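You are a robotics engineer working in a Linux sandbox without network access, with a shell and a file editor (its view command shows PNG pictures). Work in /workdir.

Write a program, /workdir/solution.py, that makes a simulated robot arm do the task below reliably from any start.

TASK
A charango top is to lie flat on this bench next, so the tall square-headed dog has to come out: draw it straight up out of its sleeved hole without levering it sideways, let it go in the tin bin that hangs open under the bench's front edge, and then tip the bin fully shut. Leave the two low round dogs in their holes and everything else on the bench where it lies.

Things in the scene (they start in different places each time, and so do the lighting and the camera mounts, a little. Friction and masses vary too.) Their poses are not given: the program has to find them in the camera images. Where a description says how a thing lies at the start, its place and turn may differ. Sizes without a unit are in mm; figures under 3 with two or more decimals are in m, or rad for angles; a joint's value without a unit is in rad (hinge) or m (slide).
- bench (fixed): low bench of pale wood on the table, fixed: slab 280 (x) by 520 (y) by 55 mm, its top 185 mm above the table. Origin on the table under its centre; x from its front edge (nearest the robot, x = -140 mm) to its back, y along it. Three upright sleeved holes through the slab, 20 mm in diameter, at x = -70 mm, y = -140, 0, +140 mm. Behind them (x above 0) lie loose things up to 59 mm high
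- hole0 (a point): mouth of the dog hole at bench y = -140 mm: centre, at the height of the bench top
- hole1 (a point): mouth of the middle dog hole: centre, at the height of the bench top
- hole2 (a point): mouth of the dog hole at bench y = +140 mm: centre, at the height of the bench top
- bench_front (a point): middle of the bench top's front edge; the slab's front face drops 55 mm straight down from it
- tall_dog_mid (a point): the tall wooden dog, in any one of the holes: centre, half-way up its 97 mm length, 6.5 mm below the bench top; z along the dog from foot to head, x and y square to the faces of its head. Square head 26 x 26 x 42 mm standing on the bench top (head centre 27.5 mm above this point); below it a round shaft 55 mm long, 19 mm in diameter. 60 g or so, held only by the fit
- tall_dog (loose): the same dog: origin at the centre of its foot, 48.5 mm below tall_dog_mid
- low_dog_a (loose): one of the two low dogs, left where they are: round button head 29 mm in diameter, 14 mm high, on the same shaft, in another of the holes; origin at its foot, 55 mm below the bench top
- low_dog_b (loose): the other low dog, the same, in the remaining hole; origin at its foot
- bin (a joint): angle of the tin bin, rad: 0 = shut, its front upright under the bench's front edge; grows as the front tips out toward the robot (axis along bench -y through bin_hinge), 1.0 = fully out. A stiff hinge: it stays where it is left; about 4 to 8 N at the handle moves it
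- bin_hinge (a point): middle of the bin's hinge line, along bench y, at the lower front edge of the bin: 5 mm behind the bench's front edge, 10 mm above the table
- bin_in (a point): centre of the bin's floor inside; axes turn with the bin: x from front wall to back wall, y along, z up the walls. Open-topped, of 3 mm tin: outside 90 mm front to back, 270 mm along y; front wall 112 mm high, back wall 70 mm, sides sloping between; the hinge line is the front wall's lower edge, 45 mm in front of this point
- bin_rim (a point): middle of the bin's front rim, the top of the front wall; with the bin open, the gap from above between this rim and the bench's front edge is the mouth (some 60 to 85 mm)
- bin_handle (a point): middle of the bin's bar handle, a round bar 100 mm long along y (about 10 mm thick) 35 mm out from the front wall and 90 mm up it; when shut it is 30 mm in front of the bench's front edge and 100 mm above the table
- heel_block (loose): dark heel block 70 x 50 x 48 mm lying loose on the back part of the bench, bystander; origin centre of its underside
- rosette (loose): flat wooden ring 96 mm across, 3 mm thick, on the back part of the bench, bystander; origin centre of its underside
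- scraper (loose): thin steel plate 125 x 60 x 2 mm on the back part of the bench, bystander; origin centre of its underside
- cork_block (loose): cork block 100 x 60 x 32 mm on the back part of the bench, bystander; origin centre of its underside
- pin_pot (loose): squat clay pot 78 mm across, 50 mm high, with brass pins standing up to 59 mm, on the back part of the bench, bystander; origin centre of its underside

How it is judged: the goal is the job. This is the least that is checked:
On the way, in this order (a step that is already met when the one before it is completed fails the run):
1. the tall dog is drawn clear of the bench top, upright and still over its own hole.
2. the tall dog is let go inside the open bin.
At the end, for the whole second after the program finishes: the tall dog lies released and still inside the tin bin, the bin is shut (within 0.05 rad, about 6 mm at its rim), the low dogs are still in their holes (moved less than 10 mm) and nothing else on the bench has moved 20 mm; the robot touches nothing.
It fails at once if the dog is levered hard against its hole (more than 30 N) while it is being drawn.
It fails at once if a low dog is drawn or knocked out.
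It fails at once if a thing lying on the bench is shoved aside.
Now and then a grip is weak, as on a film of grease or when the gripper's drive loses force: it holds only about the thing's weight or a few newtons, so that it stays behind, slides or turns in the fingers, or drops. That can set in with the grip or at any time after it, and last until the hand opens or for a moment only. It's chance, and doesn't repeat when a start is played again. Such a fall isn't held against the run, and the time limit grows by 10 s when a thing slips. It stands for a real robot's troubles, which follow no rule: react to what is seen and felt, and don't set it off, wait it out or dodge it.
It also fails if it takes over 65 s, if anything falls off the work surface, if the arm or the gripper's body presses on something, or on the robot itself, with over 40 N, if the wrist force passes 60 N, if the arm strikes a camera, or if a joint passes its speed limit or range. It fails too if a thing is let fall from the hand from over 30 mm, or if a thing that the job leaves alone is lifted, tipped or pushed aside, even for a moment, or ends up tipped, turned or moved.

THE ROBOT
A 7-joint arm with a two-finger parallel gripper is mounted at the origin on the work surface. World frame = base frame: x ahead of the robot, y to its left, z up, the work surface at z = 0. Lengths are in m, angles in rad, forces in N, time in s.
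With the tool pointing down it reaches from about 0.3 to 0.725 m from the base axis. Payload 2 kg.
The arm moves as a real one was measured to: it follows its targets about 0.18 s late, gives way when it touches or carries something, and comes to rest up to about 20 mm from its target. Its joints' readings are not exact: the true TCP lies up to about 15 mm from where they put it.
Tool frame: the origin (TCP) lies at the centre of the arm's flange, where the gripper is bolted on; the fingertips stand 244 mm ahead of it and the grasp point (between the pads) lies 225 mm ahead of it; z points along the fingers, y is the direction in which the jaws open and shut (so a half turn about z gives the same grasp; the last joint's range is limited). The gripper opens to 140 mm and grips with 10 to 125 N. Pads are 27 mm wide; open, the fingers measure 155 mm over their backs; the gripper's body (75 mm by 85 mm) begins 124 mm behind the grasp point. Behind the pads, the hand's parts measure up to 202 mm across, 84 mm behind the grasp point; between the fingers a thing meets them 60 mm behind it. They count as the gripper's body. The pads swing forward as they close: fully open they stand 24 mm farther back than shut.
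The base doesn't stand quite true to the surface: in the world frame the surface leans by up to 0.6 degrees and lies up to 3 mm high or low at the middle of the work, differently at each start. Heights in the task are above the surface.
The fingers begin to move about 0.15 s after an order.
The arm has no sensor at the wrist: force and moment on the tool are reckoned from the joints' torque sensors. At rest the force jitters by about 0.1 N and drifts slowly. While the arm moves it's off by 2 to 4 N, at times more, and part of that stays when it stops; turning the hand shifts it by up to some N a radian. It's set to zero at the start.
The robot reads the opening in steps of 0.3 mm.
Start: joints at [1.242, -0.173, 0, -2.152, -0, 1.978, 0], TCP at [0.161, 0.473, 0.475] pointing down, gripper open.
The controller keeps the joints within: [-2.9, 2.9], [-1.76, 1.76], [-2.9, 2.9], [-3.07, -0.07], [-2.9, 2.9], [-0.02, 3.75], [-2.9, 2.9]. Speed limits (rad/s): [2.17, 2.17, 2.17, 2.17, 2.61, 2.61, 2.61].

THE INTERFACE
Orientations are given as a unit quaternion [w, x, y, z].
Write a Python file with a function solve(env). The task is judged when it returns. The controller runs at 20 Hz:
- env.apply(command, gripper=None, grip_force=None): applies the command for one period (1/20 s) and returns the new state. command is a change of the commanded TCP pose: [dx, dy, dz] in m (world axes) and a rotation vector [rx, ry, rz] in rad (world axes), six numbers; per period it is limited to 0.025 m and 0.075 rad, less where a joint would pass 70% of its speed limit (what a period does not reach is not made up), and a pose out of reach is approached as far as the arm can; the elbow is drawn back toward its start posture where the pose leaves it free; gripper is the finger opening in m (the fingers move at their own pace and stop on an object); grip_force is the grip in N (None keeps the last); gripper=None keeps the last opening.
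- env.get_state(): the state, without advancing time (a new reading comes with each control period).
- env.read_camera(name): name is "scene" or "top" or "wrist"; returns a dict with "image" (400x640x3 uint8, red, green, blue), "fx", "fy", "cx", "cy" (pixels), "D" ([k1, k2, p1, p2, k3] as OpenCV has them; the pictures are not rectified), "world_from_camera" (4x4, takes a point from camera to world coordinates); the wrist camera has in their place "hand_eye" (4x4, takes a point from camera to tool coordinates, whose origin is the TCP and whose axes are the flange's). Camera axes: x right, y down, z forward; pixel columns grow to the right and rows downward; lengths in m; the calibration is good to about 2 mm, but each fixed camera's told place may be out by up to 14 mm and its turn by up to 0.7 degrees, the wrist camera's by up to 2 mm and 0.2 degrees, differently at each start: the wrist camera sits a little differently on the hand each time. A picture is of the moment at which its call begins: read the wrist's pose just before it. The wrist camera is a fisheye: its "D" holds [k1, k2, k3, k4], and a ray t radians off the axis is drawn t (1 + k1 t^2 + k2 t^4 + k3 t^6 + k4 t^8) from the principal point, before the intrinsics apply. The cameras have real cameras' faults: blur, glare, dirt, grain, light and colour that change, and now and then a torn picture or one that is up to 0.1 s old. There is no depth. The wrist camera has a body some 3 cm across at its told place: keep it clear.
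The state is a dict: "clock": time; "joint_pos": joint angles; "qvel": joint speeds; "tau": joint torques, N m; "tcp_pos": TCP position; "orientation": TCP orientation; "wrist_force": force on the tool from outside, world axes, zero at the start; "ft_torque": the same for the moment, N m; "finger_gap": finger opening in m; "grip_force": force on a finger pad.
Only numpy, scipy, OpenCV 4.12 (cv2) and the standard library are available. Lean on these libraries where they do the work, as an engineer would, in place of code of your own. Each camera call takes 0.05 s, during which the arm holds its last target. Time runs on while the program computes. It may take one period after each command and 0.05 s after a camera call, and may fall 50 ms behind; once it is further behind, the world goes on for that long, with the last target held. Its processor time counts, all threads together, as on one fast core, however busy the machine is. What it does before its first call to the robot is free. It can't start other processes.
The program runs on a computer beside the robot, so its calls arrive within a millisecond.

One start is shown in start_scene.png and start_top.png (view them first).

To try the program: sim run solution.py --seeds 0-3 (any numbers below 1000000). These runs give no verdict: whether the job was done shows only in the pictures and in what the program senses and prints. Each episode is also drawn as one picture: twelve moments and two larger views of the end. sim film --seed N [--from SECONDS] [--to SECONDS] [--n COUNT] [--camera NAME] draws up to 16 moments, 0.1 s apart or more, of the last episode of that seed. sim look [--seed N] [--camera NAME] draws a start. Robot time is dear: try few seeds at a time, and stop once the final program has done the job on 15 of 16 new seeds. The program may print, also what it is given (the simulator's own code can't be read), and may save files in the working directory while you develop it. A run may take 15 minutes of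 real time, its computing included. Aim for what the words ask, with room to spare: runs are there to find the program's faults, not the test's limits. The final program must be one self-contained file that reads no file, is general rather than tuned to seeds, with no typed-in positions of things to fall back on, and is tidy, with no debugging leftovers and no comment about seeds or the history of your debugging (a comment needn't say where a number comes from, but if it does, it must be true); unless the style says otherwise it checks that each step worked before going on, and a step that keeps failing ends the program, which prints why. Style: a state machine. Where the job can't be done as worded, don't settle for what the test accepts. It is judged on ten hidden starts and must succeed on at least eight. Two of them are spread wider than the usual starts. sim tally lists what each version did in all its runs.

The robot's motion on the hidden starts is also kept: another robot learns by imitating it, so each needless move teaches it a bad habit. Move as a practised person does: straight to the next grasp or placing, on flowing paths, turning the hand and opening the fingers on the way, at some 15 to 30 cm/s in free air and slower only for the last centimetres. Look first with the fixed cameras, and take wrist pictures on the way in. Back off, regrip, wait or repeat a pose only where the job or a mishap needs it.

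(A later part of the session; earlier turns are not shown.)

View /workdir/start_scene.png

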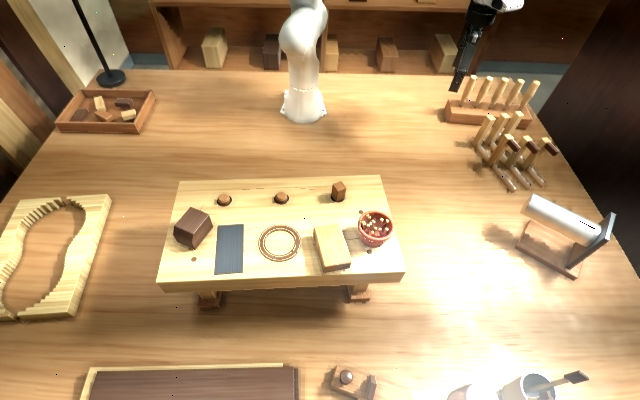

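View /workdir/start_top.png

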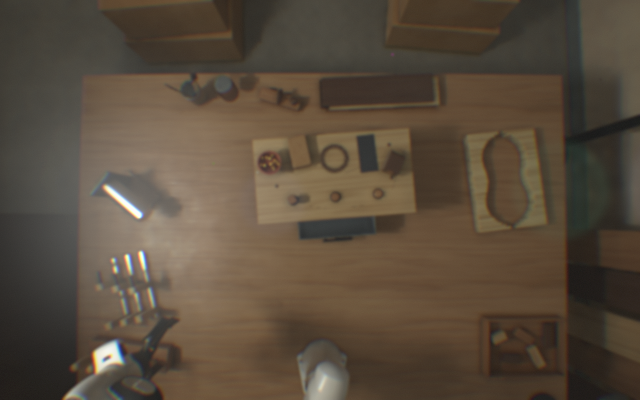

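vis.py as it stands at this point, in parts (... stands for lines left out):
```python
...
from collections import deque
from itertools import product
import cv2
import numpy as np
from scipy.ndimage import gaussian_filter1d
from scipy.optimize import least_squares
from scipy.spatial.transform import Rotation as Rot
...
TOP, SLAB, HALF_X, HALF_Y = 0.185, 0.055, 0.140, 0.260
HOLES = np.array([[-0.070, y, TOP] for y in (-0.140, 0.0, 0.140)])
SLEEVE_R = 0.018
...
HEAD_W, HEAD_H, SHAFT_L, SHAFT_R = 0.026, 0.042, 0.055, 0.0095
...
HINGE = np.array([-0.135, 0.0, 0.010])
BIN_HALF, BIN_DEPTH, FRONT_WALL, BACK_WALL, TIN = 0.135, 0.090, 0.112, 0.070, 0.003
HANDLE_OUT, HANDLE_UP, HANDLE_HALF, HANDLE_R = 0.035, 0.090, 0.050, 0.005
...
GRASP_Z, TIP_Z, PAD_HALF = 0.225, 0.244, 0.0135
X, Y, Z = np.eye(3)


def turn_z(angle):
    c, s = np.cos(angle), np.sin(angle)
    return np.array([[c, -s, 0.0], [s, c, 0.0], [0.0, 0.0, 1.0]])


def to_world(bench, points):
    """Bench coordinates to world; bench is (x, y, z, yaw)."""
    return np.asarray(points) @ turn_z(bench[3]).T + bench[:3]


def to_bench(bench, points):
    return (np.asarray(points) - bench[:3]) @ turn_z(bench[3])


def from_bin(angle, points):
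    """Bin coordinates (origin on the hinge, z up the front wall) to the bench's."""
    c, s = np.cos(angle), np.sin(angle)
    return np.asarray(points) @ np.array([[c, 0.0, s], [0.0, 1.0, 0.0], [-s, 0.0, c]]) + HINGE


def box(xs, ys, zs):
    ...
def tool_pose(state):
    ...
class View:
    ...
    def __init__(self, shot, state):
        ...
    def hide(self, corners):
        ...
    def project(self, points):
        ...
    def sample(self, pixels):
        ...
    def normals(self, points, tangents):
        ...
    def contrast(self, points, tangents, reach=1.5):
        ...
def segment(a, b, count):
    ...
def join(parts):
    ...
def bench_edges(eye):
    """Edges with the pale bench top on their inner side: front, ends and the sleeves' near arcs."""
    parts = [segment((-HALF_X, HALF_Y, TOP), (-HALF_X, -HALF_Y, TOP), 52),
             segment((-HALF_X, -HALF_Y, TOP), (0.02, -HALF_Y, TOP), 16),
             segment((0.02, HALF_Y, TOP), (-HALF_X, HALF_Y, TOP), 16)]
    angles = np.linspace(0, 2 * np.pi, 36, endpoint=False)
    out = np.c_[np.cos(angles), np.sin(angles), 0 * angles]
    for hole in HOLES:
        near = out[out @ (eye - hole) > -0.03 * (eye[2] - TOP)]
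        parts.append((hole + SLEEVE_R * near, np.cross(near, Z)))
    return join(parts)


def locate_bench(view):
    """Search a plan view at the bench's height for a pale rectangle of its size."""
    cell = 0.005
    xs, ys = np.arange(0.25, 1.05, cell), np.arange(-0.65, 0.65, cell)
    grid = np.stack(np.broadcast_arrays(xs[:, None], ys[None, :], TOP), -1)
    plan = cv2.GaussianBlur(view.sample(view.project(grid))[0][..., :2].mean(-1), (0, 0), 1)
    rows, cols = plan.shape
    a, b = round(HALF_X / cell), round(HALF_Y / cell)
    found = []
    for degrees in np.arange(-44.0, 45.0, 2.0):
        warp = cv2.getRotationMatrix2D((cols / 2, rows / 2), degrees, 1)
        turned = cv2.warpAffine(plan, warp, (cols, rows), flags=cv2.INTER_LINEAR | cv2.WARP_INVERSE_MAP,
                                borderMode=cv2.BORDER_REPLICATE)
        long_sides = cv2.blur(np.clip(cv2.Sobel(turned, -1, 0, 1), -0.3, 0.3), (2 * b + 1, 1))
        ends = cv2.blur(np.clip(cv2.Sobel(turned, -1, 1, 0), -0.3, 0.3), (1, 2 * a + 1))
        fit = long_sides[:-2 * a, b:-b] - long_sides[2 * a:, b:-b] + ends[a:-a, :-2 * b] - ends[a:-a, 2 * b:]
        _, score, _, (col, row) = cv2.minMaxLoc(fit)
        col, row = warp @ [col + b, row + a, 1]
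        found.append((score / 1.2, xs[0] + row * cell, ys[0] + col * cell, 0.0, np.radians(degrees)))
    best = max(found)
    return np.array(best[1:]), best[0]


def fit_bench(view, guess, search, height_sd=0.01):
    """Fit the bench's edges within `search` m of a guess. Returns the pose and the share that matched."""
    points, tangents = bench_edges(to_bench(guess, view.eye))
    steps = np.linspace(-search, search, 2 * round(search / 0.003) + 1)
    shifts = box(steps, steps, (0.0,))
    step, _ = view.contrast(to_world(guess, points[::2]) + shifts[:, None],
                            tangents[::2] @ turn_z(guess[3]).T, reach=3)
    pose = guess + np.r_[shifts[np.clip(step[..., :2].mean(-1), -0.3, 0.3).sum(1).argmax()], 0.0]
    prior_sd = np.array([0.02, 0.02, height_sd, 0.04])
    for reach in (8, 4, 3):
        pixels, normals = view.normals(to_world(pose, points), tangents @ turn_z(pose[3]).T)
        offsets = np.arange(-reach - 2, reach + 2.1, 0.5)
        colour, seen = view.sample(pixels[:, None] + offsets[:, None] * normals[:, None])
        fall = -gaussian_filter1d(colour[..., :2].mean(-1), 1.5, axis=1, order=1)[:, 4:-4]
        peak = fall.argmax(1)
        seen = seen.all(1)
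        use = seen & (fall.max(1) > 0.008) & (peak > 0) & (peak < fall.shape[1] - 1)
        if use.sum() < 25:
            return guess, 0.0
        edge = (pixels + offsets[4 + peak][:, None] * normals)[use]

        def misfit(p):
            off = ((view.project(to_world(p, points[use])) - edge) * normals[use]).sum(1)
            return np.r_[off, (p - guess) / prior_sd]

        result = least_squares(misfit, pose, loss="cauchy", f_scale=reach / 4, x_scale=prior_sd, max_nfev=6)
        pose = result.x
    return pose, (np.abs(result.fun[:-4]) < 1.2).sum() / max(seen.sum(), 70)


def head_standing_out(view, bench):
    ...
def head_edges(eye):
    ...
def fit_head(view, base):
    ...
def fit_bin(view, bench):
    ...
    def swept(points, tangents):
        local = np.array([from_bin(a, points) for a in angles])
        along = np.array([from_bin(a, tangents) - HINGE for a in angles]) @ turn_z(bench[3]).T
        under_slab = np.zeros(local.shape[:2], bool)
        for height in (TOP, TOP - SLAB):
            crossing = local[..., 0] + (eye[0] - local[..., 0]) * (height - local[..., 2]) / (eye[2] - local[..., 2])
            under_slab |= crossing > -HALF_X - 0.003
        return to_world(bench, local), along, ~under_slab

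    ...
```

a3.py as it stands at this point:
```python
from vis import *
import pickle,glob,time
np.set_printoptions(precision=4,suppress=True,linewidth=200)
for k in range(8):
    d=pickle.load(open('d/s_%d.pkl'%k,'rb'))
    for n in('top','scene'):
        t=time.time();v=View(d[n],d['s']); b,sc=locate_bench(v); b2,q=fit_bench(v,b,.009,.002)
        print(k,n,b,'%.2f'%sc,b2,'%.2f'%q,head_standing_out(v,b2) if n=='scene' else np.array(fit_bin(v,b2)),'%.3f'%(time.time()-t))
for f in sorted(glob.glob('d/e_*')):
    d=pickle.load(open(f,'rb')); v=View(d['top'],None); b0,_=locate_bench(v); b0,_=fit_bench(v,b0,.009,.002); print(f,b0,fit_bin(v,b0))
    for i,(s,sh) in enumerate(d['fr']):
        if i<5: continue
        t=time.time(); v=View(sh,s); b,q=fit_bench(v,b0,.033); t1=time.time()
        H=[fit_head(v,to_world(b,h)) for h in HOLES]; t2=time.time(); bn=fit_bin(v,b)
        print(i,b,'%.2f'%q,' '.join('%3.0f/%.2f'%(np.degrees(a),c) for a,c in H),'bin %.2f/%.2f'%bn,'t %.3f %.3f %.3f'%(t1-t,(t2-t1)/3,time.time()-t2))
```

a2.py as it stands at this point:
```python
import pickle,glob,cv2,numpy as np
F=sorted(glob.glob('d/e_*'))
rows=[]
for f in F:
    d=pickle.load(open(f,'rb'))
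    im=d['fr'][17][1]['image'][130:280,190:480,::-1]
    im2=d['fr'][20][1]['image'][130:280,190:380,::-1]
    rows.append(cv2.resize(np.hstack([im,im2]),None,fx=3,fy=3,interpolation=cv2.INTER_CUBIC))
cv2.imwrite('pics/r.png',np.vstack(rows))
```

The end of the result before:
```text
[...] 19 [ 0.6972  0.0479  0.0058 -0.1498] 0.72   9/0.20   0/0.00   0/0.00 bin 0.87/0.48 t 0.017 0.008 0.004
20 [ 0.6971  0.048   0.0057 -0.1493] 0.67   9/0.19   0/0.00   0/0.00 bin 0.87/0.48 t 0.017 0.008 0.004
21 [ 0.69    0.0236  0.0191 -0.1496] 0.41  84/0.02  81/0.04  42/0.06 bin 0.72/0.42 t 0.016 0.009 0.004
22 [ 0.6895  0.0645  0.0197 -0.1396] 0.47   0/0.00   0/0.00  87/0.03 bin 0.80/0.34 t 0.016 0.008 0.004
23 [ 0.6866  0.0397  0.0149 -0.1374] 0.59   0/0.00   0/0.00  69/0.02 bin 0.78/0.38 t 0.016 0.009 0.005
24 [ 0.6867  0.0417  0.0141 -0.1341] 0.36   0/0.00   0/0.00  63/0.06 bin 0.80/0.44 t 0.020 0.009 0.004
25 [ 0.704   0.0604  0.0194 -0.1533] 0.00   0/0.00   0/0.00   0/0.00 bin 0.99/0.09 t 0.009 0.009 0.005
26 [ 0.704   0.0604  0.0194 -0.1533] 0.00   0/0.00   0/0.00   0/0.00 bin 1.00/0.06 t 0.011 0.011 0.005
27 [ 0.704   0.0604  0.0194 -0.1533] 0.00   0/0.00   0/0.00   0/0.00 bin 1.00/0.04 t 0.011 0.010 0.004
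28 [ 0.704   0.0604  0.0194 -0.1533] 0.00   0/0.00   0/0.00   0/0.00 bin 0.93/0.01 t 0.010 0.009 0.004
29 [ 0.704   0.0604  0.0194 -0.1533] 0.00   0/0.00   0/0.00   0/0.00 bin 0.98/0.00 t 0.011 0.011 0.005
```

```bash
cd /workdir; python3 - <<'E'
s=open('vis.py').read()
s=s.replace("""    steps = np.linspace(-search, search, 2 * round(search / 0.003) + 1)
    shifts = box(steps, steps, (0.0,))
""","""    steps = np.linspace(-search, search, 2 * round(search / 0.004) + 1)
    shifts = box(steps, steps, (-height_sd, 0.0, height_sd))
""")
s=s.replace("(-HALF_X, -HALF_Y, TOP), 52)","(-HALF_X, -HALF_Y, TOP), 40)")
open('vis.py','w').write(s)
E
cat > a3.py <<'E'
from vis import *
import pickle,glob,time
np.set_printoptions(precision=4,suppress=True,linewidth=200)
rows=[]
for f in sorted(glob.glob('d/e_*')):
    d=pickle.load(open(f,'rb')); B=[]
    for n in('top','scene'):
        v=View(d[n],None); b0,_=locate_bench(v); b0,_=fit_bench(v,b0,.008,.002); B.append(b0)
    b0=np.mean(B,0)*[1,1,0,1]; print(f,B)
    row=[]
    for i,(s,sh) in enumerate(d['fr']):
        if i<6 or i>24: continue
        t=time.time(); v=View(sh,s); b,q=fit_bench(v,b0,.036); t1=time.time()
        H=[fit_head(v,to_world(b,h)) for h in HOLES]; t2=time.time(); bn=fit_bin(v,b)
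        print(i,b,'%.2f'%q,' '.join('%3.0f/%.2f'%(np.degrees(a),c) for a,c in H),'bin %.2f/%.2f'%bn,'t %.3f %.3f %.3f'%(t1-t,(t2-t1)/3,time.time()-t2))
        if i in(7,17):
            im=cv2.resize(sh['image'][...,::-1],None,fx=2,fy=2); im[cv2.resize(v.clear,None,fx=2,fy=2)==0]//=2
            P=[to_world(b,bench_edges(to_bench(b,v.eye))[0])]
            k=int(np.argmax([h[1] for h in H])); base=to_world(b,HOLES[k]); T=turn_z(H[k][0]); P.append(base+head_edges((v.eye-base)@T)[0]@T.T)
            P.append(to_world(b,from_bin(bn[0],np.vstack([segment((0,.135,.112),(0,-.135,.112),20)[0],segment((-.035,.05,.09),(-.035,-.05,.09),8)[0]]))))
            for p in v.project(np.vstack(P)): cv2.circle(im,tuple(int(x) for x in p*2+1),1,(0,255,0),-1)
            row.append(im[:600,:1000])
    rows.append(np.hstack(row))
cv2.imwrite('pics/r.png',np.vstack(rows))
E
OMP_NUM_THREADS=1 python3 a3.py
```

View /workdir/pics/r.png

```text
d/e_179051.pkl [array([ 0.7144, -0.0187,  0.0201,  0.0247]), array([ 0.718 , -0.0082, -0.0054,  0.0282])]
6 [ 0.718  -0.0206  0.0056  0.0327] 0.56   0/0.00  87/0.01   0/0.00 bin 0.80/0.55 t 0.033 0.014 0.007
7 [ 0.7174 -0.0234  0.0037  0.0228] 0.90   0/0.00  48/0.06  69/0.07 bin 0.80/0.85 t 0.036 0.013 0.006
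8 [ 0.7173 -0.0251  0.0025  0.0189] 0.87  87/0.03  27/0.02  69/0.14 bin 0.83/0.87 t 0.036 0.014 0.006
9 [ 0.717  -0.0256  0.0017  0.0167] 0.83  27/0.03  24/0.03  69/0.17 bin 0.84/0.83 t 0.038 0.013 0.006
10 [ 0.717  -0.0257  0.0015  0.0165] 0.84  24/0.05  24/0.03  69/0.18 bin 0.84/0.83 t 0.037 0.013 0.006
11 [ 0.717  -0.0258  0.0014  0.016 ] 0.84  27/0.05  15/0.03  69/0.18 bin 0.85/0.83 t 0.037 0.013 0.006
12 [ 0.717  -0.0256  0.0014  0.0164] 0.83  27/0.04  12/0.04  69/0.18 bin 0.85/0.83 t 0.039 0.014 0.006
13 [ 0.717  -0.0256  0.0014  0.0165] 0.83  84/0.02  12/0.03  69/0.17 bin 0.85/0.83 t 0.037 0.014 0.006
14 [ 0.717  -0.0255  0.0014  0.0163] 0.84  36/0.01  39/0.03  69/0.17 bin 0.85/0.79 t 0.037 0.014 0.006
15 [ 0.7173 -0.024   0.0003  0.0186] 0.96  42/0.02  15/0.03  66/0.17 bin 0.88/0.71 t 0.035 0.013 0.006
16 [ 0.7174 -0.024  -0.      0.0186] 0.95   0/0.00  18/0.03  69/0.17 bin 0.89/0.67 t 0.037 0.010 0.004
17 [ 0.7174 -0.0239  0.0001  0.0187] 0.96   0/0.00  18/0.03  66/0.16 bin 0.89/0.68 t 0.025 0.009 0.004
18 [ 0.7179 -0.0238  0.0001  0.0214] 0.96   0/0.00  21/0.03  69/0.19 bin 0.85/0.73 t 0.031 0.013 0.006
19 [ 0.7181 -0.0233  0.0023  0.0223] 0.77  84/0.04  36/0.02  69/0.13 bin 0.82/0.16 t 0.039 0.013 0.006
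20 [ 0.7176 -0.0237  0.0022  0.0185] 0.78  87/0.07  39/0.03  69/0.13 bin 0.82/0.17 t 0.039 0.013 0.007
21 [ 0.7166 -0.0252  0.0038  0.0144] 0.91  30/0.03  24/0.03  69/0.12 bin 0.80/0.18 t 0.038 0.014 0.006
22 [ 0.7151 -0.0225 -0.0002  0.0263] 0.71  30/0.05  36/0.05   0/0.00 bin 0.84/0.57 t 0.040 0.014 0.006
23 [ 0.7155 -0.0217 -0.001   0.0298] 0.76  30/0.02   0/0.00   0/0.00 bin 0.83/0.59 t 0.029 0.014 0.006
24 [ 0.7136 -0.0218  0.0012  0.0315] 0.69  42/0.06   0/0.00   0/0.00 bin 0.83/0.61 t 0.034 0.009 0.004
d/e_197286.pkl [array([ 0.6778, -0.0045,  0.0206, -0.1272]), array([ 0.6644,  0.0041, -0.0063, -0.1066])]
6 [ 0.6711 -0.0002  0.     -0.1169] 0.00   0/0.00   0/0.00   0/0.00 bin 0.78/0.38 t 0.025 0.014 0.007
7 [ 0.6684 -0.02   -0.001  -0.1235] 0.93  24/0.04  57/0.02   0/0.00 bin 0.77/0.65 t 0.038 0.013 0.007
8 [ 0.6686 -0.021  -0.0035 -0.1292] 0.93  60/0.13   9/0.06  66/0.01 bin 0.81/0.82 t 0.039 0.014 0.005
9 [ 0.668  -0.0211 -0.0031 -0.1308] 0.82  51/0.16  36/0.03  48/0.02 bin 0.82/0.76 t 0.039 0.014 0.006
10 [ 0.6679 -0.0212 -0.0026 -0.131 ] 0.84  51/0.14  54/0.03  48/0.02 bin 0.82/0.76 t 0.038 0.013 0.006
11 [ 0.668  -0.0212 -0.0029 -0.1307] 0.82  51/0.16  36/0.04  48/0.01 bin 0.82/0.74 t 0.038 0.014 0.005
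12 [ 0.6679 -0.0212 -0.0029 -0.1309] 0.82  51/0.15  36/0.03  48/0.02 bin 0.82/0.74 t 0.030 0.010 0.004
13 [ 0.6679 -0.0212 -0.0031 -0.1305] 0.82  51/0.16  36/0.04  48/0.02 bin 0.83/0.74 t 0.029 0.010 0.005
14 [ 0.6678 -0.0212 -0.0028 -0.1305] 0.85  51/0.14  36/0.03  48/0.01 bin 0.83/0.73 t 0.028 0.012 0.007
15 [ 0.6681 -0.0198 -0.0033 -0.1283] 0.83  51/0.15  27/0.02  84/0.02 bin 0.83/0.68 t 0.036 0.013 0.006
16 [ 0.6681 -0.0196 -0.0033 -0.1283] 0.83  51/0.17  27/0.03  87/0.02 bin 0.83/0.68 t 0.032 0.011 0.005
17 [ 0.6681 -0.0197 -0.0032 -0.1283] 0.84  51/0.18  24/0.04  84/0.02 bin 0.83/0.68 t 0.032 0.010 0.004
18 [ 0.6679 -0.0196 -0.002  -0.1267] 0.90  51/0.20  30/0.06  87/0.02 bin 0.84/0.68 t 0.031 0.010 0.005
19 [ 0.668  -0.0203 -0.0036 -0.1293] 0.79  57/0.15   0/0.00   0/0.00 bin 0.93/0.59 t 0.031 0.009 0.005
20 [ 0.6677 -0.0188 -0.0003 -0.1291] 0.83  57/0.13   0/0.00   0/0.00 bin 0.82/0.69 t 0.030 0.010 0.004
21 [ 0.6678 -0.02   -0.0037 -0.129 ] 0.89  54/0.20  54/0.07  45/0.03 bin 0.82/0.80 t 0.030 0.010 0.005
22 [ 0.6684 -0.0172 -0.0003 -0.1243] 0.91   0/0.00   0/0.00  51/0.06 bin 0.80/0.55 t 0.029 0.013 0.006
23 [ 0.6683 -0.0163 -0.0005 -0.1233] 0.83   0/0.00   0/0.00   0/0.03 bin 0.79/0.53 t 0.032 0.014 0.005
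24 [ 0.6683 -0.0155  0.0002 -0.1223] 0.67   0/0.00   0/0.00  30/0.02 bin 0.80/0.56 t 0.026 0.012 0.004
d/e_249385.pkl [array([0.6434, 0.0441, 0.0024, 0.1334]), array([ 0.6618,  0.0267, -0.0059,  0.1415])]
6 [ 0.6637  0.0168 -0.0064  0.1397] 0.54  45/0.00  21/0.10  84/0.07 bin 0.81/0.59 t 0.029 0.014 0.004
7 [0.6592 0.0118 0.0017 0.1322] 0.91  66/0.02  54/0.09   9/0.06 bin 0.78/0.74 t 0.029 0.011 0.004
8 [0.6585 0.0106 0.0002 0.129 ] 0.75  21/0.03   0/0.14  48/0.06 bin 0.81/0.77 t 0.036 0.014 0.007
9 [ 0.658   0.0102 -0.0005  0.1279] 0.69  39/0.02  87/0.11  54/0.05 bin 0.83/0.76 t 0.038 0.010 0.004
10 [ 0.6579  0.0101 -0.0006  0.1276] 0.66  42/0.02  87/0.13  54/0.04 bin 0.84/0.64 t 0.028 0.009 0.004
11 [ 0.658   0.01   -0.0005  0.1275] 0.67  27/0.02  87/0.12  54/0.04 bin 0.84/0.64 t 0.033 0.011 0.005
12 [ 0.658   0.0101 -0.0007  0.1278] 0.66  27/0.02  87/0.13  54/0.04 bin 0.84/0.65 t 0.038 0.014 0.006
13 [ 0.658   0.0102 -0.0007  0.1275] 0.68  27/0.02  87/0.15  54/0.05 bin 0.84/0.66 t 0.036 0.014 0.007
14 [ 0.6579  0.0101 -0.0007  0.128 ] 0.67  24/0.02  87/0.14  54/0.04 bin 0.84/0.71 t 0.038 0.012 0.004
15 [ 0.6578  0.0132 -0.0038  0.1293] 0.72  48/0.03   0/0.11  60/0.04 bin 0.98/0.59 t 0.027 0.009 0.004
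16 [ 0.6578  0.0133 -0.0038  0.1299] 0.73  39/0.03   0/0.12  60/0.03 bin 0.98/0.60 t 0.026 0.010 0.004
17 [ 0.6579  0.0134 -0.004   0.1295] 0.72  39/0.02   0/0.10  63/0.03 bin 0.98/0.60 t 0.027 0.009 0.005
18 [ 0.6583  0.0119 -0.0009  0.1324] 0.70   9/0.02   0/0.15  45/0.03 bin 0.84/0.64 t 0.027 0.009 0.004
19 [ 0.6589  0.0126 -0.0008  0.1304] 0.80  42/0.02  87/0.17   0/0.00 bin 0.96/0.59 t 0.030 0.010 0.004
20 [0.6583 0.0133 0.001  0.1284] 0.78  42/0.03   0/0.24   0/0.00 bin 0.94/0.62 t 0.028 0.009 0.005
21 [ 0.6578  0.0115 -0.0009  0.1255] 0.76  33/0.03   0/0.12  27/0.05 bin 0.81/0.64 t 0.026 0.009 0.004
22 [0.6568 0.0143 0.001  0.1397] 0.83  51/0.11   6/0.02   0/0.00 bin 0.79/0.59 t 0.027 0.010 0.004
23 [0.6564 0.0148 0.0009 0.1419] 0.71   0/0.00   3/0.01   0/0.00 bin 0.78/0.53 t 0.025 0.010 0.004
24 [0.6563 0.0153 0.0013 0.1432] 0.67   0/0.00   0/0.00   0/0.00 bin 0.78/0.49 t 0.026 0.010 0.005
d/e_264541.pkl [array([ 0.7041,  0.0604,  0.019 , -0.1537]), array([ 0.6926,  0.0594,  0.0172, -0.1401])]
6 [ 0.6984  0.0599  0.     -0.1469] 0.00   0/0.00  72/0.05   0/0.00 bin 0.82/0.38 t 0.016 0.008 0.004
7 [ 0.6856  0.0475  0.0021 -0.1445] 0.47   3/0.01  15/0.00  15/0.00 bin 0.59/0.51 t 0.026 0.015 0.007
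8 [ 0.6981  0.0458  0.0015 -0.1483] 0.64   9/0.13  15/0.06  42/0.01 bin 0.90/0.82 t 0.035 0.014 0.007
9 [ 0.6972  0.0453  0.0038 -0.1491] 0.67   6/0.15  33/0.03  45/0.03 bin 0.88/0.55 t 0.036 0.014 0.007
10 [ 0.6968  0.0454  0.004  -0.1482] 0.64   6/0.16  30/0.03  48/0.01 bin 0.88/0.55 t 0.036 0.015 0.007
11 [ 0.697   0.0452  0.0039 -0.1495] 0.66   6/0.16  48/0.02  45/0.02 bin 0.88/0.54 t 0.038 0.015 0.006
12 [ 0.6972  0.0454  0.0036 -0.1485] 0.69   6/0.17  48/0.02  51/0.02 bin 0.88/0.54 t 0.037 0.015 0.007
13 [ 0.697   0.0451  0.0036 -0.1495] 0.71   6/0.15  33/0.03  45/0.02 bin 0.88/0.55 t 0.038 0.015 0.006
14 [ 0.6967  0.0454  0.0039 -0.1499] 0.66   6/0.12  48/0.03  48/0.03 bin 0.88/0.55 t 0.036 0.015 0.007
15 [ 0.6971  0.0469  0.003  -0.147 ] 0.75   9/0.14  33/0.04  87/0.01 bin 0.88/0.54 t 0.037 0.015 0.007
16 [ 0.6974  0.0472  0.0015 -0.1468] 0.72   9/0.17  33/0.03  87/0.01 bin 0.89/0.53 t 0.037 0.015 0.007
17 [ 0.6972  0.0471  0.0029 -0.147 ] 0.68   6/0.18  33/0.04  48/0.01 bin 0.88/0.54 t 0.038 0.015 0.007
18 [ 0.6971  0.0471  0.004  -0.1464] 0.70   6/0.17  30/0.05  81/0.02 bin 0.89/0.54 t 0.037 0.015 0.007
19 [ 0.6971  0.0478  0.0055 -0.1496] 0.74   9/0.20   0/0.00   0/0.00 bin 0.87/0.49 t 0.035 0.014 0.006
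20 [ 0.6972  0.048   0.0058 -0.1492] 0.73   9/0.20   0/0.00   0/0.00 bin 0.87/0.48 t 0.034 0.014 0.006
21 [ 0.6945  0.0451  0.0002 -0.15  ] 0.54  12/0.04  30/0.08  54/0.04 bin 0.84/0.86 t 0.036 0.014 0.007
22 [ 0.6941  0.0457  0.0077 -0.14  ] 0.56   0/0.00   0/0.00  42/0.04 bin 0.85/0.54 t 0.032 0.014 0.006
23 [ 0.6997  0.0545 -0.0009 -0.1381] 0.47   0/0.00   0/0.00  60/0.03 bin 0.87/0.66 t 0.033 0.014 0.006
24 [ 0.6892  0.0439  0.0119 -0.1319] 0.39   0/0.00   0/0.00  42/0.06 bin 0.82/0.50 t 0.033 0.014 0.007
```

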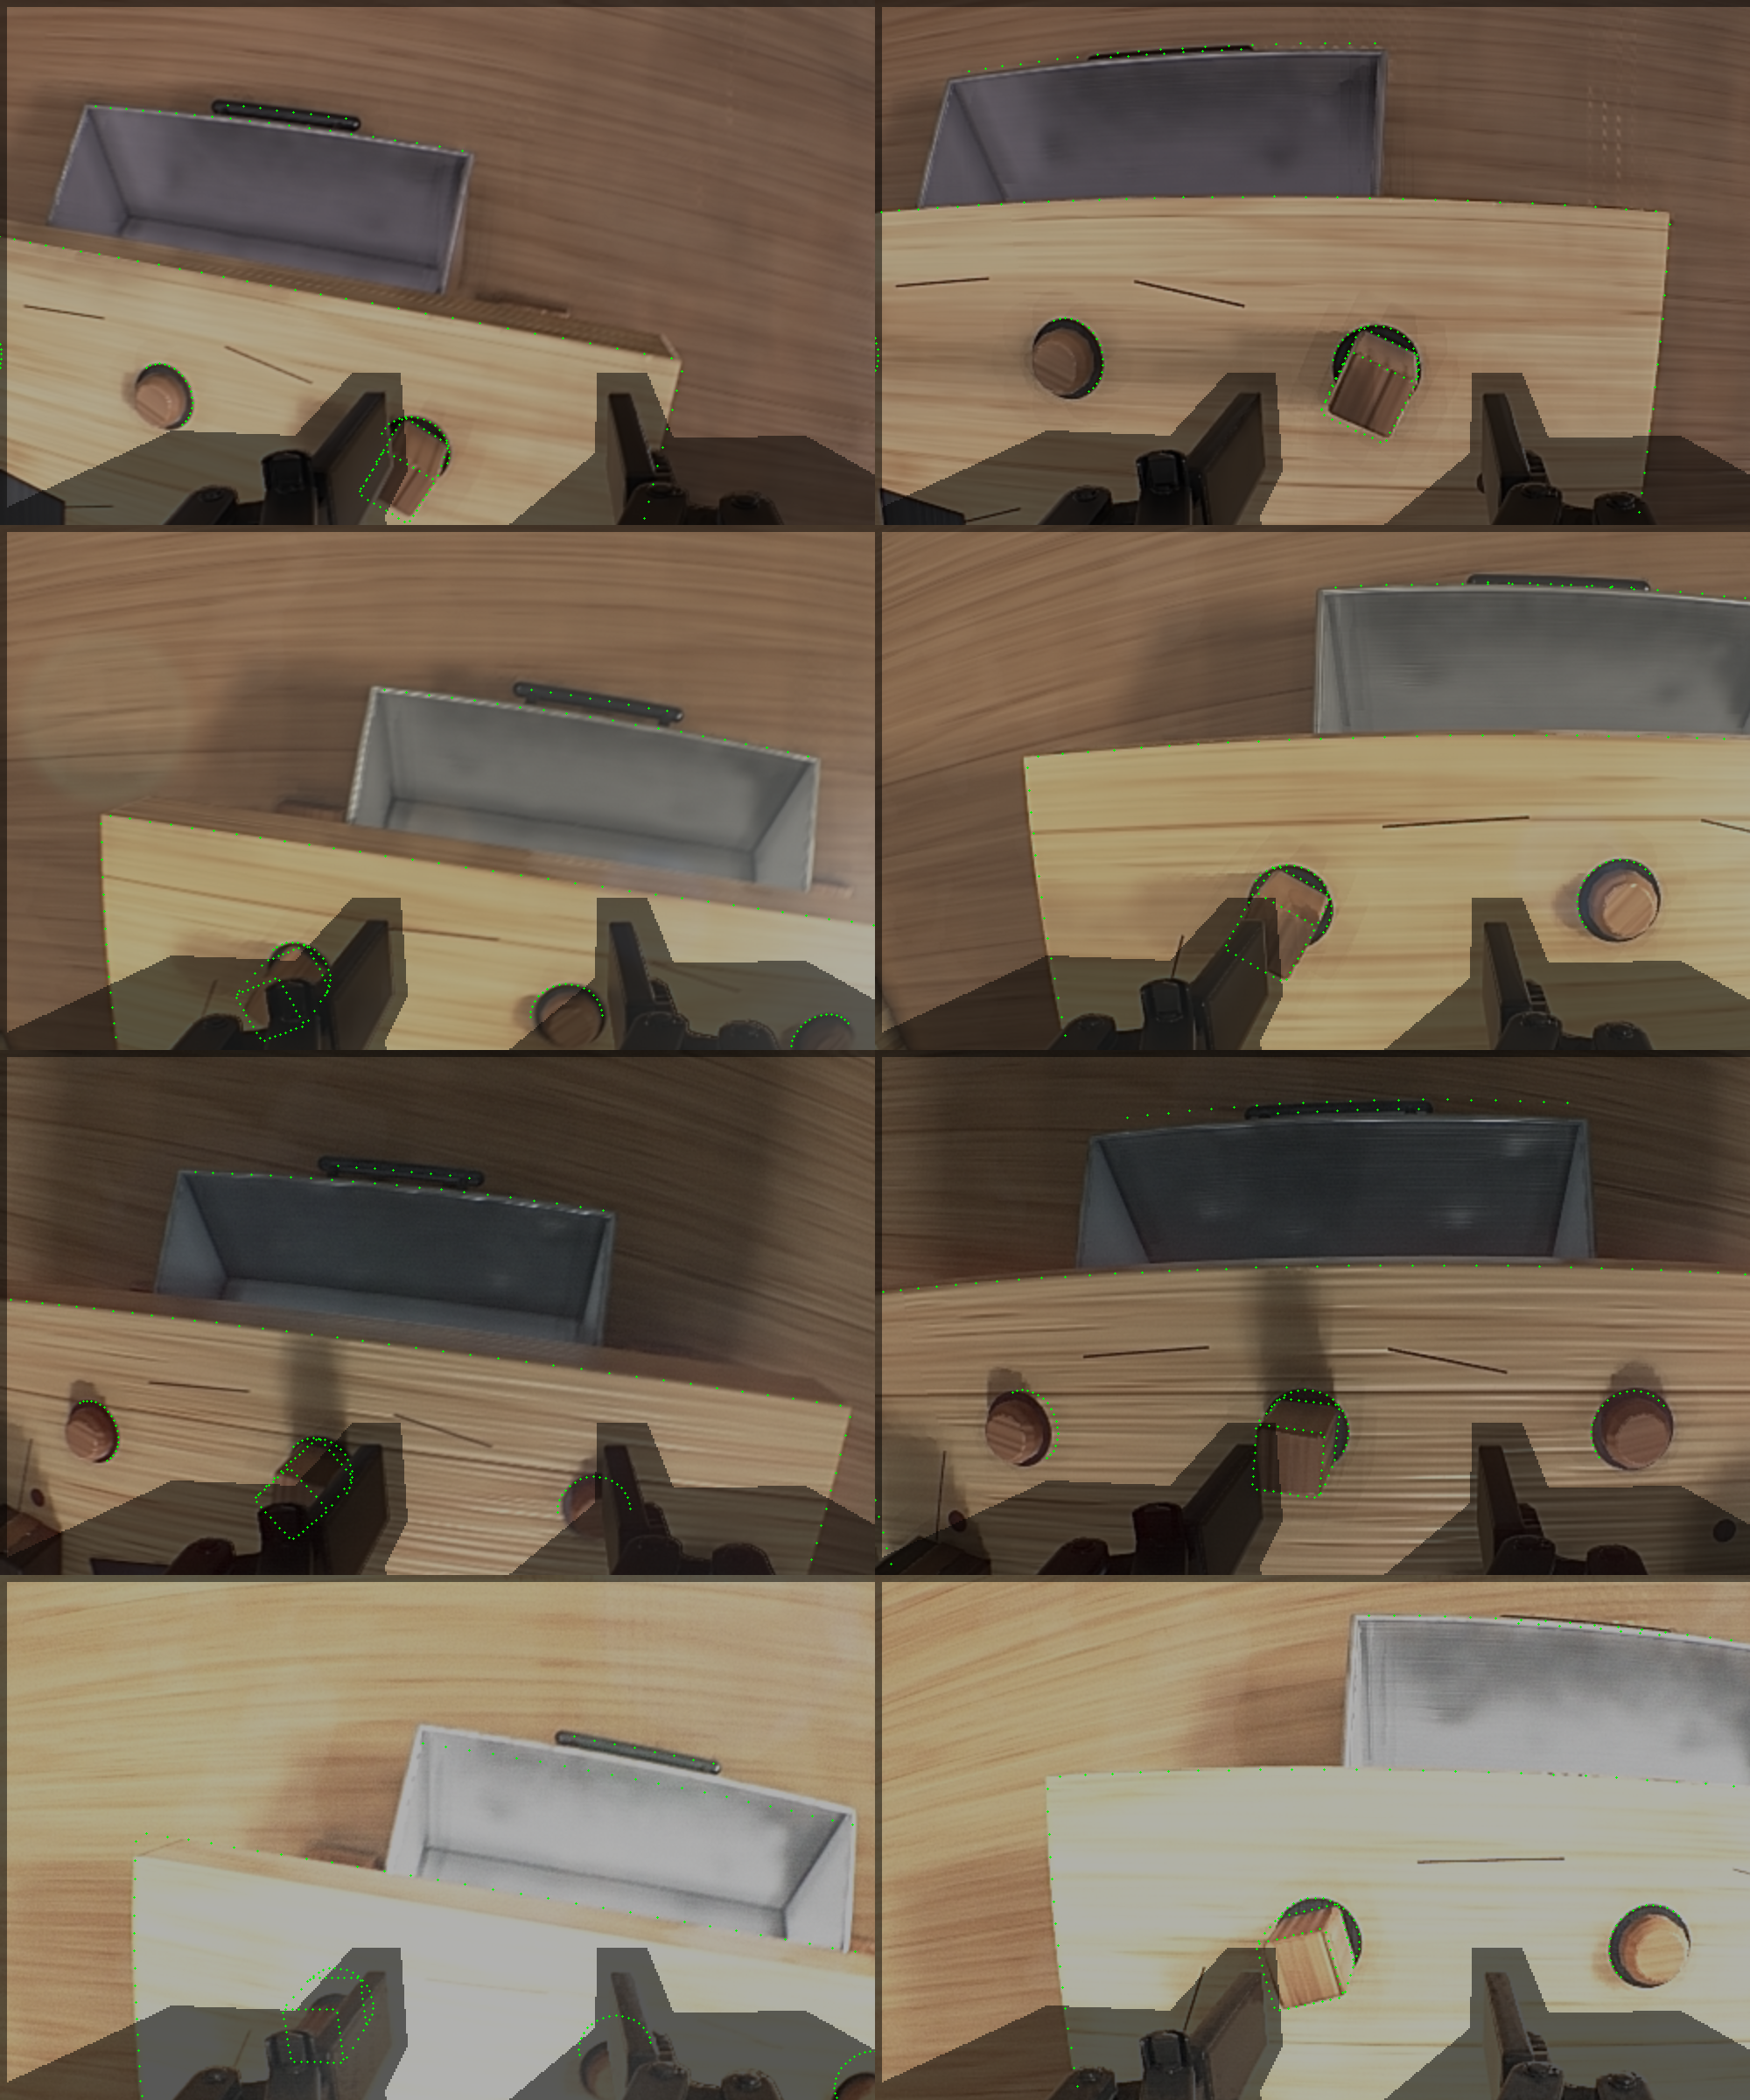

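```bash
cd /workdir; python3 - <<'E'
s=open('vis.py').read()
a=s.index('def to_world'); b=s.index('def from_bin')
s=s[:a]+'''def bench_axes(bench):
    return turn_z(bench[3]) @ cv2.Rodrigues(np.r_[bench[4:], 0.0])[0]


def to_world(bench, points):
    """Bench coordinates to world; bench is the middle hole's (x, y, z), then yaw, roll and pitch."""
    return (np.asarray(points) - HOLES[1]) @ bench_axes(bench).T + bench[:3]


def to_bench(bench, points):
    return (np.asarray(points) - bench[:3]) @ bench_axes(bench) + HOLES[1]


'''+s[b:]
s=s.replace("turn_z(bench[3]).T\n        under","bench_axes(bench).T\n        under").replace("turn_z(guess[3])","bench_axes(guess)").replace("turn_z(pose[3])","bench_axes(pose)")
s=s.replace("""        found.append((score / 1.2, xs[0] + row * cell, ys[0] + col * cell, 0.0, np.radians(degrees)))
    best = max(found)
    return np.array(best[1:]), best[0]
""","""        found.append((score, xs[0] + row * cell, ys[0] + col * cell, np.radians(degrees)))
    _, x, y, yaw = max(found)
    return np.r_[[x, y, 0.0] + turn_z(yaw) @ HOLES[1], yaw, 0.0, 0.0]
""")
s=s.replace("def fit_bench(view, guess, search, height_sd=0.01):","def fit_bench(view, guess, search):")
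s=s.replace("    steps = np.linspace(-search","    height_sd, lean_sd = (0.01, 0.012) if view.fisheye else (1e-4, 1e-4)\n    steps = np.linspace(-search")
s=s.replace(".sum(1).argmax()], 0.0]",".sum(1).argmax()], 0.0, 0.0, 0.0]").replace("height_sd, 0.04])","height_sd, 0.04, lean_sd, lean_sd])")
s=s.replace("""            return np.r_[off, (p - guess) / prior_sd]

        result = least_squares(misfit, pose, loss="cauchy", f_scale=reach / 4, x_scale=prior_sd, max_nfev=6)
""","""            return np.r_[off / np.sqrt(1 + (3 * off / reach) ** 2), (p - guess) / prior_sd]

        result = least_squares(misfit, pose, method="lm", x_scale=prior_sd, ftol=1e-3)
""").replace("result.fun[:-4]) < 1.2","result.fun[:-6]) < 0.77")
open('vis.py','w').write(s)
s=open('a3.py').read()
s=s.replace("b0,_=locate_bench(v); b0,_=fit_bench(v,b0,.008,.002)","b0,_=fit_bench(v,locate_bench(v),.008)").replace("*[1,1,0,1]","")
open('a3.py','w').write(s)
E
OMP_NUM_THREADS=1 python3 a3.py
```

```text
d/e_179051.pkl [array([ 0.6454, -0.0212,  0.185 ,  0.023 , -0.    , -0.    ]), array([ 0.6519, -0.0099,  0.185 ,  0.0274, -0.    , -0.    ])]
6 [ 0.648  -0.023   0.1905  0.0315  0.0001 -0.0052] 0.57   0/0.00  87/0.01   0/0.00 bin 0.81/0.56 t 0.036 0.013 0.006
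7 [ 0.6476 -0.025   0.1888  0.0208 -0.0068 -0.0034] 0.90   0/0.00  48/0.07  69/0.08 bin 0.81/0.87 t 0.037 0.014 0.006
8 [ 0.6472 -0.0259  0.1885  0.0161 -0.0187 -0.0029] 1.00  15/0.02  30/0.03  66/0.19 bin 0.83/0.88 t 0.034 0.013 0.006
9 [ 0.6469 -0.026   0.1883  0.0154 -0.0205 -0.0016] 1.00  39/0.03  27/0.02  66/0.19 bin 0.84/0.86 t 0.037 0.013 0.006
10 [ 0.6469 -0.0261  0.1883  0.0155 -0.02   -0.002 ] 1.00  42/0.05  24/0.03  69/0.17 bin 0.84/0.85 t 0.037 0.013 0.006
11 [ 0.6469 -0.0261  0.1884  0.0154 -0.0207 -0.0024] 1.00  42/0.04  12/0.03  66/0.17 bin 0.85/0.84 t 0.036 0.013 0.006
12 [ 0.6469 -0.0261  0.1883  0.0156 -0.0203 -0.0007] 1.00  42/0.02  27/0.03  69/0.18 bin 0.84/0.86 t 0.038 0.014 0.006
13 [ 0.647  -0.0261  0.1882  0.0156 -0.0207 -0.0012] 1.00  42/0.02  27/0.03  69/0.16 bin 0.84/0.85 t 0.036 0.013 0.006
14 [ 0.6469 -0.0259  0.1881  0.0157 -0.0212 -0.0026] 1.00  27/0.01  12/0.02  69/0.17 bin 0.86/0.79 t 0.038 0.013 0.006
15 [ 0.6472 -0.0249  0.1872  0.0174 -0.0165 -0.0026] 1.00   0/0.00  18/0.03  66/0.17 bin 0.88/0.73 t 0.036 0.013 0.006
16 [ 0.6473 -0.0248  0.1869  0.0178 -0.0144 -0.0025] 1.00   0/0.00  21/0.03  66/0.16 bin 0.89/0.70 t 0.036 0.013 0.006
17 [ 0.6473 -0.0247  0.1869  0.0178 -0.0143 -0.0019] 1.00   0/0.00  21/0.03  66/0.16 bin 0.88/0.71 t 0.037 0.014 0.006
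18 [ 0.6478 -0.0248  0.1869  0.0205 -0.0138 -0.0023] 1.00   0/0.00  21/0.04  69/0.19 bin 0.85/0.76 t 0.035 0.013 0.006
19 [ 0.6481 -0.0247  0.1875  0.0211 -0.0208  0.0006] 1.00  75/0.02  45/0.02  69/0.14 bin 0.83/0.15 t 0.039 0.014 0.006
20 [ 0.6477 -0.0247  0.1876  0.0179 -0.0212 -0.0004] 0.99  84/0.06  39/0.03  69/0.12 bin 0.83/0.15 t 0.038 0.013 0.006
21 [ 0.6467 -0.026   0.1877  0.0131 -0.0175 -0.0038] 0.98  33/0.03  33/0.04  69/0.12 bin 0.81/0.16 t 0.038 0.013 0.006
22 [ 0.645  -0.0207  0.1864  0.0141 -0.0245 -0.0206] 0.91  33/0.04  42/0.04   0/0.00 bin 0.81/0.70 t 0.038 0.013 0.006
23 [ 0.6454 -0.0218  0.185   0.0224 -0.0134 -0.0132] 0.81  63/0.03   0/0.00   0/0.00 bin 0.79/0.58 t 0.035 0.013 0.006
24 [ 0.6442 -0.023   0.1858  0.029  -0.003  -0.0075] 0.70  42/0.06   0/0.00   0/0.00 bin 0.84/0.59 t 0.041 0.013 0.006
d/e_197286.pkl [array([ 0.6092,  0.0039,  0.185 , -0.1266, -0.    , -0.    ]), array([ 0.5997,  0.0103,  0.185 , -0.1074,  0.    ,  0.    ])]
6 [ 0.6045  0.0071  0.185  -0.117   0.      0.    ] 0.00   0/0.00   0/0.00   0/0.00 bin 0.81/0.40 t 0.026 0.013 0.006
7 [ 0.5991 -0.0098  0.184  -0.1269 -0.0109 -0.0001] 1.00  39/0.03  57/0.02   0/0.00 bin 0.77/0.65 t 0.038 0.013 0.006
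8 [ 0.599  -0.0114  0.1827 -0.1305 -0.0091 -0.0002] 0.96  60/0.15   3/0.05  42/0.01 bin 0.81/0.83 t 0.037 0.013 0.006
9 [ 0.5986 -0.0116  0.1823 -0.132  -0.0114 -0.0006] 0.93  51/0.15  30/0.03  48/0.02 bin 0.82/0.77 t 0.035 0.013 0.006
10 [ 0.5986 -0.0117  0.1821 -0.1319 -0.0117 -0.0017] 0.94  51/0.16  27/0.04  48/0.03 bin 0.83/0.77 t 0.036 0.013 0.006
11 [ 0.5986 -0.0116  0.1821 -0.1318 -0.0117 -0.0011] 0.95  51/0.16  45/0.03  48/0.02 bin 0.83/0.74 t 0.036 0.013 0.006
12 [ 0.5986 -0.0116  0.1821 -0.1321 -0.0118 -0.001 ] 0.93  51/0.16  30/0.03  48/0.02 bin 0.83/0.75 t 0.035 0.013 0.006
13 [ 0.5986 -0.0117  0.1821 -0.1318 -0.0114 -0.0011] 0.94  51/0.16  30/0.04  45/0.02 bin 0.83/0.75 t 0.036 0.013 0.006
14 [ 0.5985 -0.0116  0.1821 -0.1317 -0.011  -0.0021] 0.94  51/0.13  42/0.04  48/0.02 bin 0.84/0.72 t 0.035 0.013 0.006
15 [ 0.5987 -0.0105  0.182  -0.1298 -0.0118  0.0008] 0.92  51/0.17  27/0.03  78/0.01 bin 0.83/0.71 t 0.037 0.013 0.006
16 [ 0.5987 -0.0103  0.1818 -0.1298 -0.0128  0.0014] 0.92  51/0.19  27/0.05  75/0.01 bin 0.83/0.71 t 0.035 0.013 0.006
17 [ 0.5987 -0.0103  0.1818 -0.1295 -0.0122  0.0017] 0.92  51/0.20  27/0.05  78/0.02 bin 0.83/0.72 t 0.037 0.013 0.006
18 [ 0.5986 -0.0103  0.1822 -0.1284 -0.0108  0.0009] 0.94  48/0.21  30/0.06  81/0.02 bin 0.84/0.67 t 0.035 0.013 0.006
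19 [ 0.5987 -0.0097  0.1826 -0.1301 -0.0108  0.0027] 0.94  54/0.13   0/0.00   0/0.00 bin 0.83/0.66 t 0.037 0.012 0.006
20 [ 0.5985 -0.0096  0.1826 -0.1297 -0.0105  0.0001] 0.94  57/0.14   0/0.00   0/0.00 bin 0.84/0.66 t 0.035 0.013 0.006
21 [ 0.5984 -0.0104  0.182  -0.1299 -0.0089 -0.0069] 0.95  54/0.20  51/0.07  45/0.03 bin 0.83/0.77 t 0.034 0.013 0.006
22 [ 0.599  -0.009   0.1848 -0.1232  0.0022 -0.0027] 0.91   0/0.00   0/0.00  30/0.02 bin 0.80/0.55 t 0.035 0.013 0.006
23 [ 0.5989 -0.0076  0.1844 -0.1238 -0.0008 -0.0002] 0.83   0/0.00   0/0.00   0/0.03 bin 0.79/0.53 t 0.033 0.013 0.006
24 [ 0.5991 -0.0065  0.1852 -0.1237 -0.0021 -0.0023] 0.67   0/0.00   0/0.00  27/0.02 bin 0.80/0.56 t 0.034 0.013 0.006
d/e_249385.pkl [array([0.5741, 0.0349, 0.185 , 0.1339, 0.    , 0.    ]), array([ 0.5972,  0.018 ,  0.185 ,  0.1419, -0.    , -0.    ])]
6 [ 0.5944  0.007   0.1784  0.1383 -0.0033  0.0035] 0.53   0/0.00  21/0.10  84/0.08 bin 0.80/0.59 t 0.033 0.013 0.006
7 [ 0.5897  0.0029  0.1867  0.1305 -0.0045  0.0041] 0.91  69/0.02  54/0.08   6/0.06 bin 0.76/0.72 t 0.033 0.013 0.006
8 [ 0.5887  0.0025  0.1859  0.1268 -0.0121 -0.0001] 0.81  21/0.04  87/0.14  48/0.07 bin 0.81/0.78 t 0.036 0.013 0.006
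9 [ 0.5873  0.0028  0.1859  0.1299 -0.0187  0.006 ] 0.78  24/0.02   0/0.13  72/0.02 bin 0.78/0.82 t 0.039 0.013 0.006
10 [ 0.5872  0.0027  0.1859  0.1298 -0.0187  0.0074] 0.76  27/0.02   3/0.14  78/0.04 bin 0.79/0.76 t 0.037 0.013 0.006
11 [ 0.5873  0.0026  0.186   0.1289 -0.0179  0.0064] 0.76   9/0.02   0/0.14  78/0.03 bin 0.79/0.76 t 0.039 0.013 0.006
12 [ 0.5873  0.0027  0.1859  0.1295 -0.019   0.0052] 0.74   9/0.02   0/0.13  78/0.04 bin 0.80/0.76 t 0.038 0.013 0.006
13 [ 0.5873  0.0027  0.1859  0.1292 -0.0189  0.0064] 0.76  36/0.01   0/0.14  78/0.03 bin 0.79/0.78 t 0.037 0.013 0.006
14 [ 0.5874  0.0029  0.1859  0.1298 -0.0192  0.005 ] 0.78  27/0.01  87/0.14  78/0.03 bin 0.80/0.80 t 0.040 0.013 0.006
15 [ 0.5872  0.0038  0.1856  0.1322 -0.0161  0.0046] 0.72  39/0.02   0/0.13  72/0.02 bin 0.80/0.74 t 0.038 0.013 0.006
16 [ 0.5872  0.0039  0.1856  0.1324 -0.0153  0.0079] 0.71  39/0.02   0/0.13  39/0.03 bin 0.79/0.76 t 0.039 0.013 0.006
17 [ 0.5872  0.0039  0.1855  0.1326 -0.0156  0.0061] 0.71  39/0.03   0/0.12  75/0.03 bin 0.80/0.76 t 0.038 0.013 0.006
18 [ 0.5887  0.003   0.1848  0.1309 -0.0073  0.0045] 0.73  21/0.03   0/0.16  45/0.04 bin 0.82/0.71 t 0.045 0.013 0.006
19 [ 0.5894  0.0039  0.1846  0.1299 -0.0064  0.0009] 0.81  51/0.01   0/0.23   0/0.00 bin 0.95/0.59 t 0.037 0.013 0.006
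20 [ 0.5892  0.0041  0.1847  0.1281 -0.0074  0.0004] 0.83  42/0.02   0/0.23   0/0.00 bin 0.95/0.60 t 0.039 0.013 0.006
21 [ 0.5877  0.0038  0.1854  0.1237 -0.0166  0.0025] 0.88  36/0.01   0/0.17  36/0.04 bin 0.79/0.67 t 0.034 0.013 0.006
22 [ 0.5878  0.0073  0.1853  0.1329 -0.011  -0.0039] 0.87  51/0.06   6/0.12   0/0.00 bin 0.80/0.56 t 0.033 0.013 0.006
23 [ 0.587   0.0062  0.1856  0.1378 -0.0057  0.0036] 0.70   0/0.00   6/0.01   0/0.00 bin 0.77/0.55 t 0.033 0.013 0.006
24 [ 0.5868  0.0075  0.1859  0.1371 -0.0078  0.0034] 0.66   0/0.00   0/0.00   0/0.00 bin 0.78/0.51 t 0.033 0.013 0.006
d/e_264541.pkl [array([ 0.6359,  0.0714,  0.185 , -0.1533,  0.    , -0.    ]), array([ 0.6084,  0.0667,  0.185 , -0.1376, -0.    ,  0.    ])]
6 [ 0.6222  0.069   0.185  -0.1454 -0.      0.    ] 0.00   0/0.00  30/0.02   0/0.00 bin 0.76/0.35 t 0.022 0.013 0.006
7 [ 0.616   0.0567  0.1877 -0.1436 -0.0007  0.0001] 0.53   0/0.01   9/0.00   9/0.00 bin 0.58/0.51 t 0.033 0.013 0.006
8 [ 0.6287  0.0566  0.1875 -0.1515 -0.0165 -0.0018] 0.80   9/0.11  18/0.07  66/0.02 bin 0.90/0.83 t 0.039 0.013 0.006
9 [ 0.6284  0.0563  0.1868 -0.1519 -0.0157 -0.0017] 0.77   9/0.12  33/0.03  54/0.02 bin 0.90/0.53 t 0.035 0.013 0.006
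10 [ 0.6284  0.0562  0.1864 -0.1526 -0.0175 -0.0012] 0.70   6/0.13  30/0.03  48/0.02 bin 0.90/0.51 t 0.036 0.013 0.006
11 [ 0.6285  0.0562  0.1863 -0.1532 -0.0175 -0.0012] 0.72   6/0.13  45/0.02  51/0.02 bin 0.90/0.52 t 0.035 0.013 0.006
12 [ 0.6285  0.0562  0.1864 -0.1524 -0.0168 -0.0012] 0.73   6/0.14  48/0.02  51/0.01 bin 0.90/0.51 t 0.035 0.013 0.006
13 [ 0.6284  0.0562  0.1865 -0.1525 -0.0173 -0.004 ] 0.77   9/0.13  30/0.03  48/0.01 bin 0.91/0.52 t 0.037 0.013 0.006
14 [ 0.6284  0.0563  0.1864 -0.1527 -0.016  -0.0025] 0.72   6/0.13  39/0.03  51/0.02 bin 0.91/0.53 t 0.039 0.013 0.006
15 [ 0.6284  0.0576  0.1865 -0.1504 -0.0163 -0.0002] 0.75   9/0.15  33/0.04  84/0.02 bin 0.90/0.53 t 0.036 0.013 0.006
16 [ 0.6283  0.0577  0.1864 -0.1496 -0.0158 -0.0001] 0.83   9/0.17  33/0.03  45/0.02 bin 0.89/0.53 t 0.034 0.013 0.006
17 [ 0.6285  0.0577  0.1862 -0.1504 -0.0174 -0.0002] 0.82   9/0.19  30/0.04  48/0.03 bin 0.90/0.51 t 0.034 0.013 0.006
18 [ 0.6286  0.0578  0.1866 -0.1516 -0.0161  0.0002] 0.79   9/0.18  27/0.04  24/0.01 bin 0.91/0.51 t 0.035 0.013 0.006
19 [ 0.6281  0.0583  0.1869 -0.1497 -0.0163  0.0013] 0.82   9/0.23   0/0.00   0/0.00 bin 0.89/0.53 t 0.034 0.013 0.006
20 [ 0.6281  0.0583  0.1866 -0.1486 -0.0156 -0.0008] 0.82   9/0.22   0/0.00   0/0.00 bin 0.89/0.51 t 0.033 0.013 0.006
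21 [ 0.6267  0.0579  0.1877 -0.1384 -0.0195 -0.0001] 0.59   9/0.11  54/0.09   3/0.03 bin 0.86/0.81 t 0.044 0.013 0.006
22 [ 0.6272  0.0572  0.1895 -0.1382  0.0041 -0.0043] 0.71   0/0.00   0/0.00  54/0.04 bin 0.87/0.64 t 0.035 0.013 0.006
23 [ 0.6293  0.0636  0.1852 -0.1396 -0.0019  0.0018] 0.47   0/0.00   0/0.00  60/0.03 bin 0.86/0.68 t 0.034 0.013 0.006
24 [ 0.6299  0.0645  0.1857 -0.1367 -0.0011  0.0003] 0.34   0/0.00   0/0.00  36/0.08 bin 0.88/0.64 t 0.032 0.013 0.006
```

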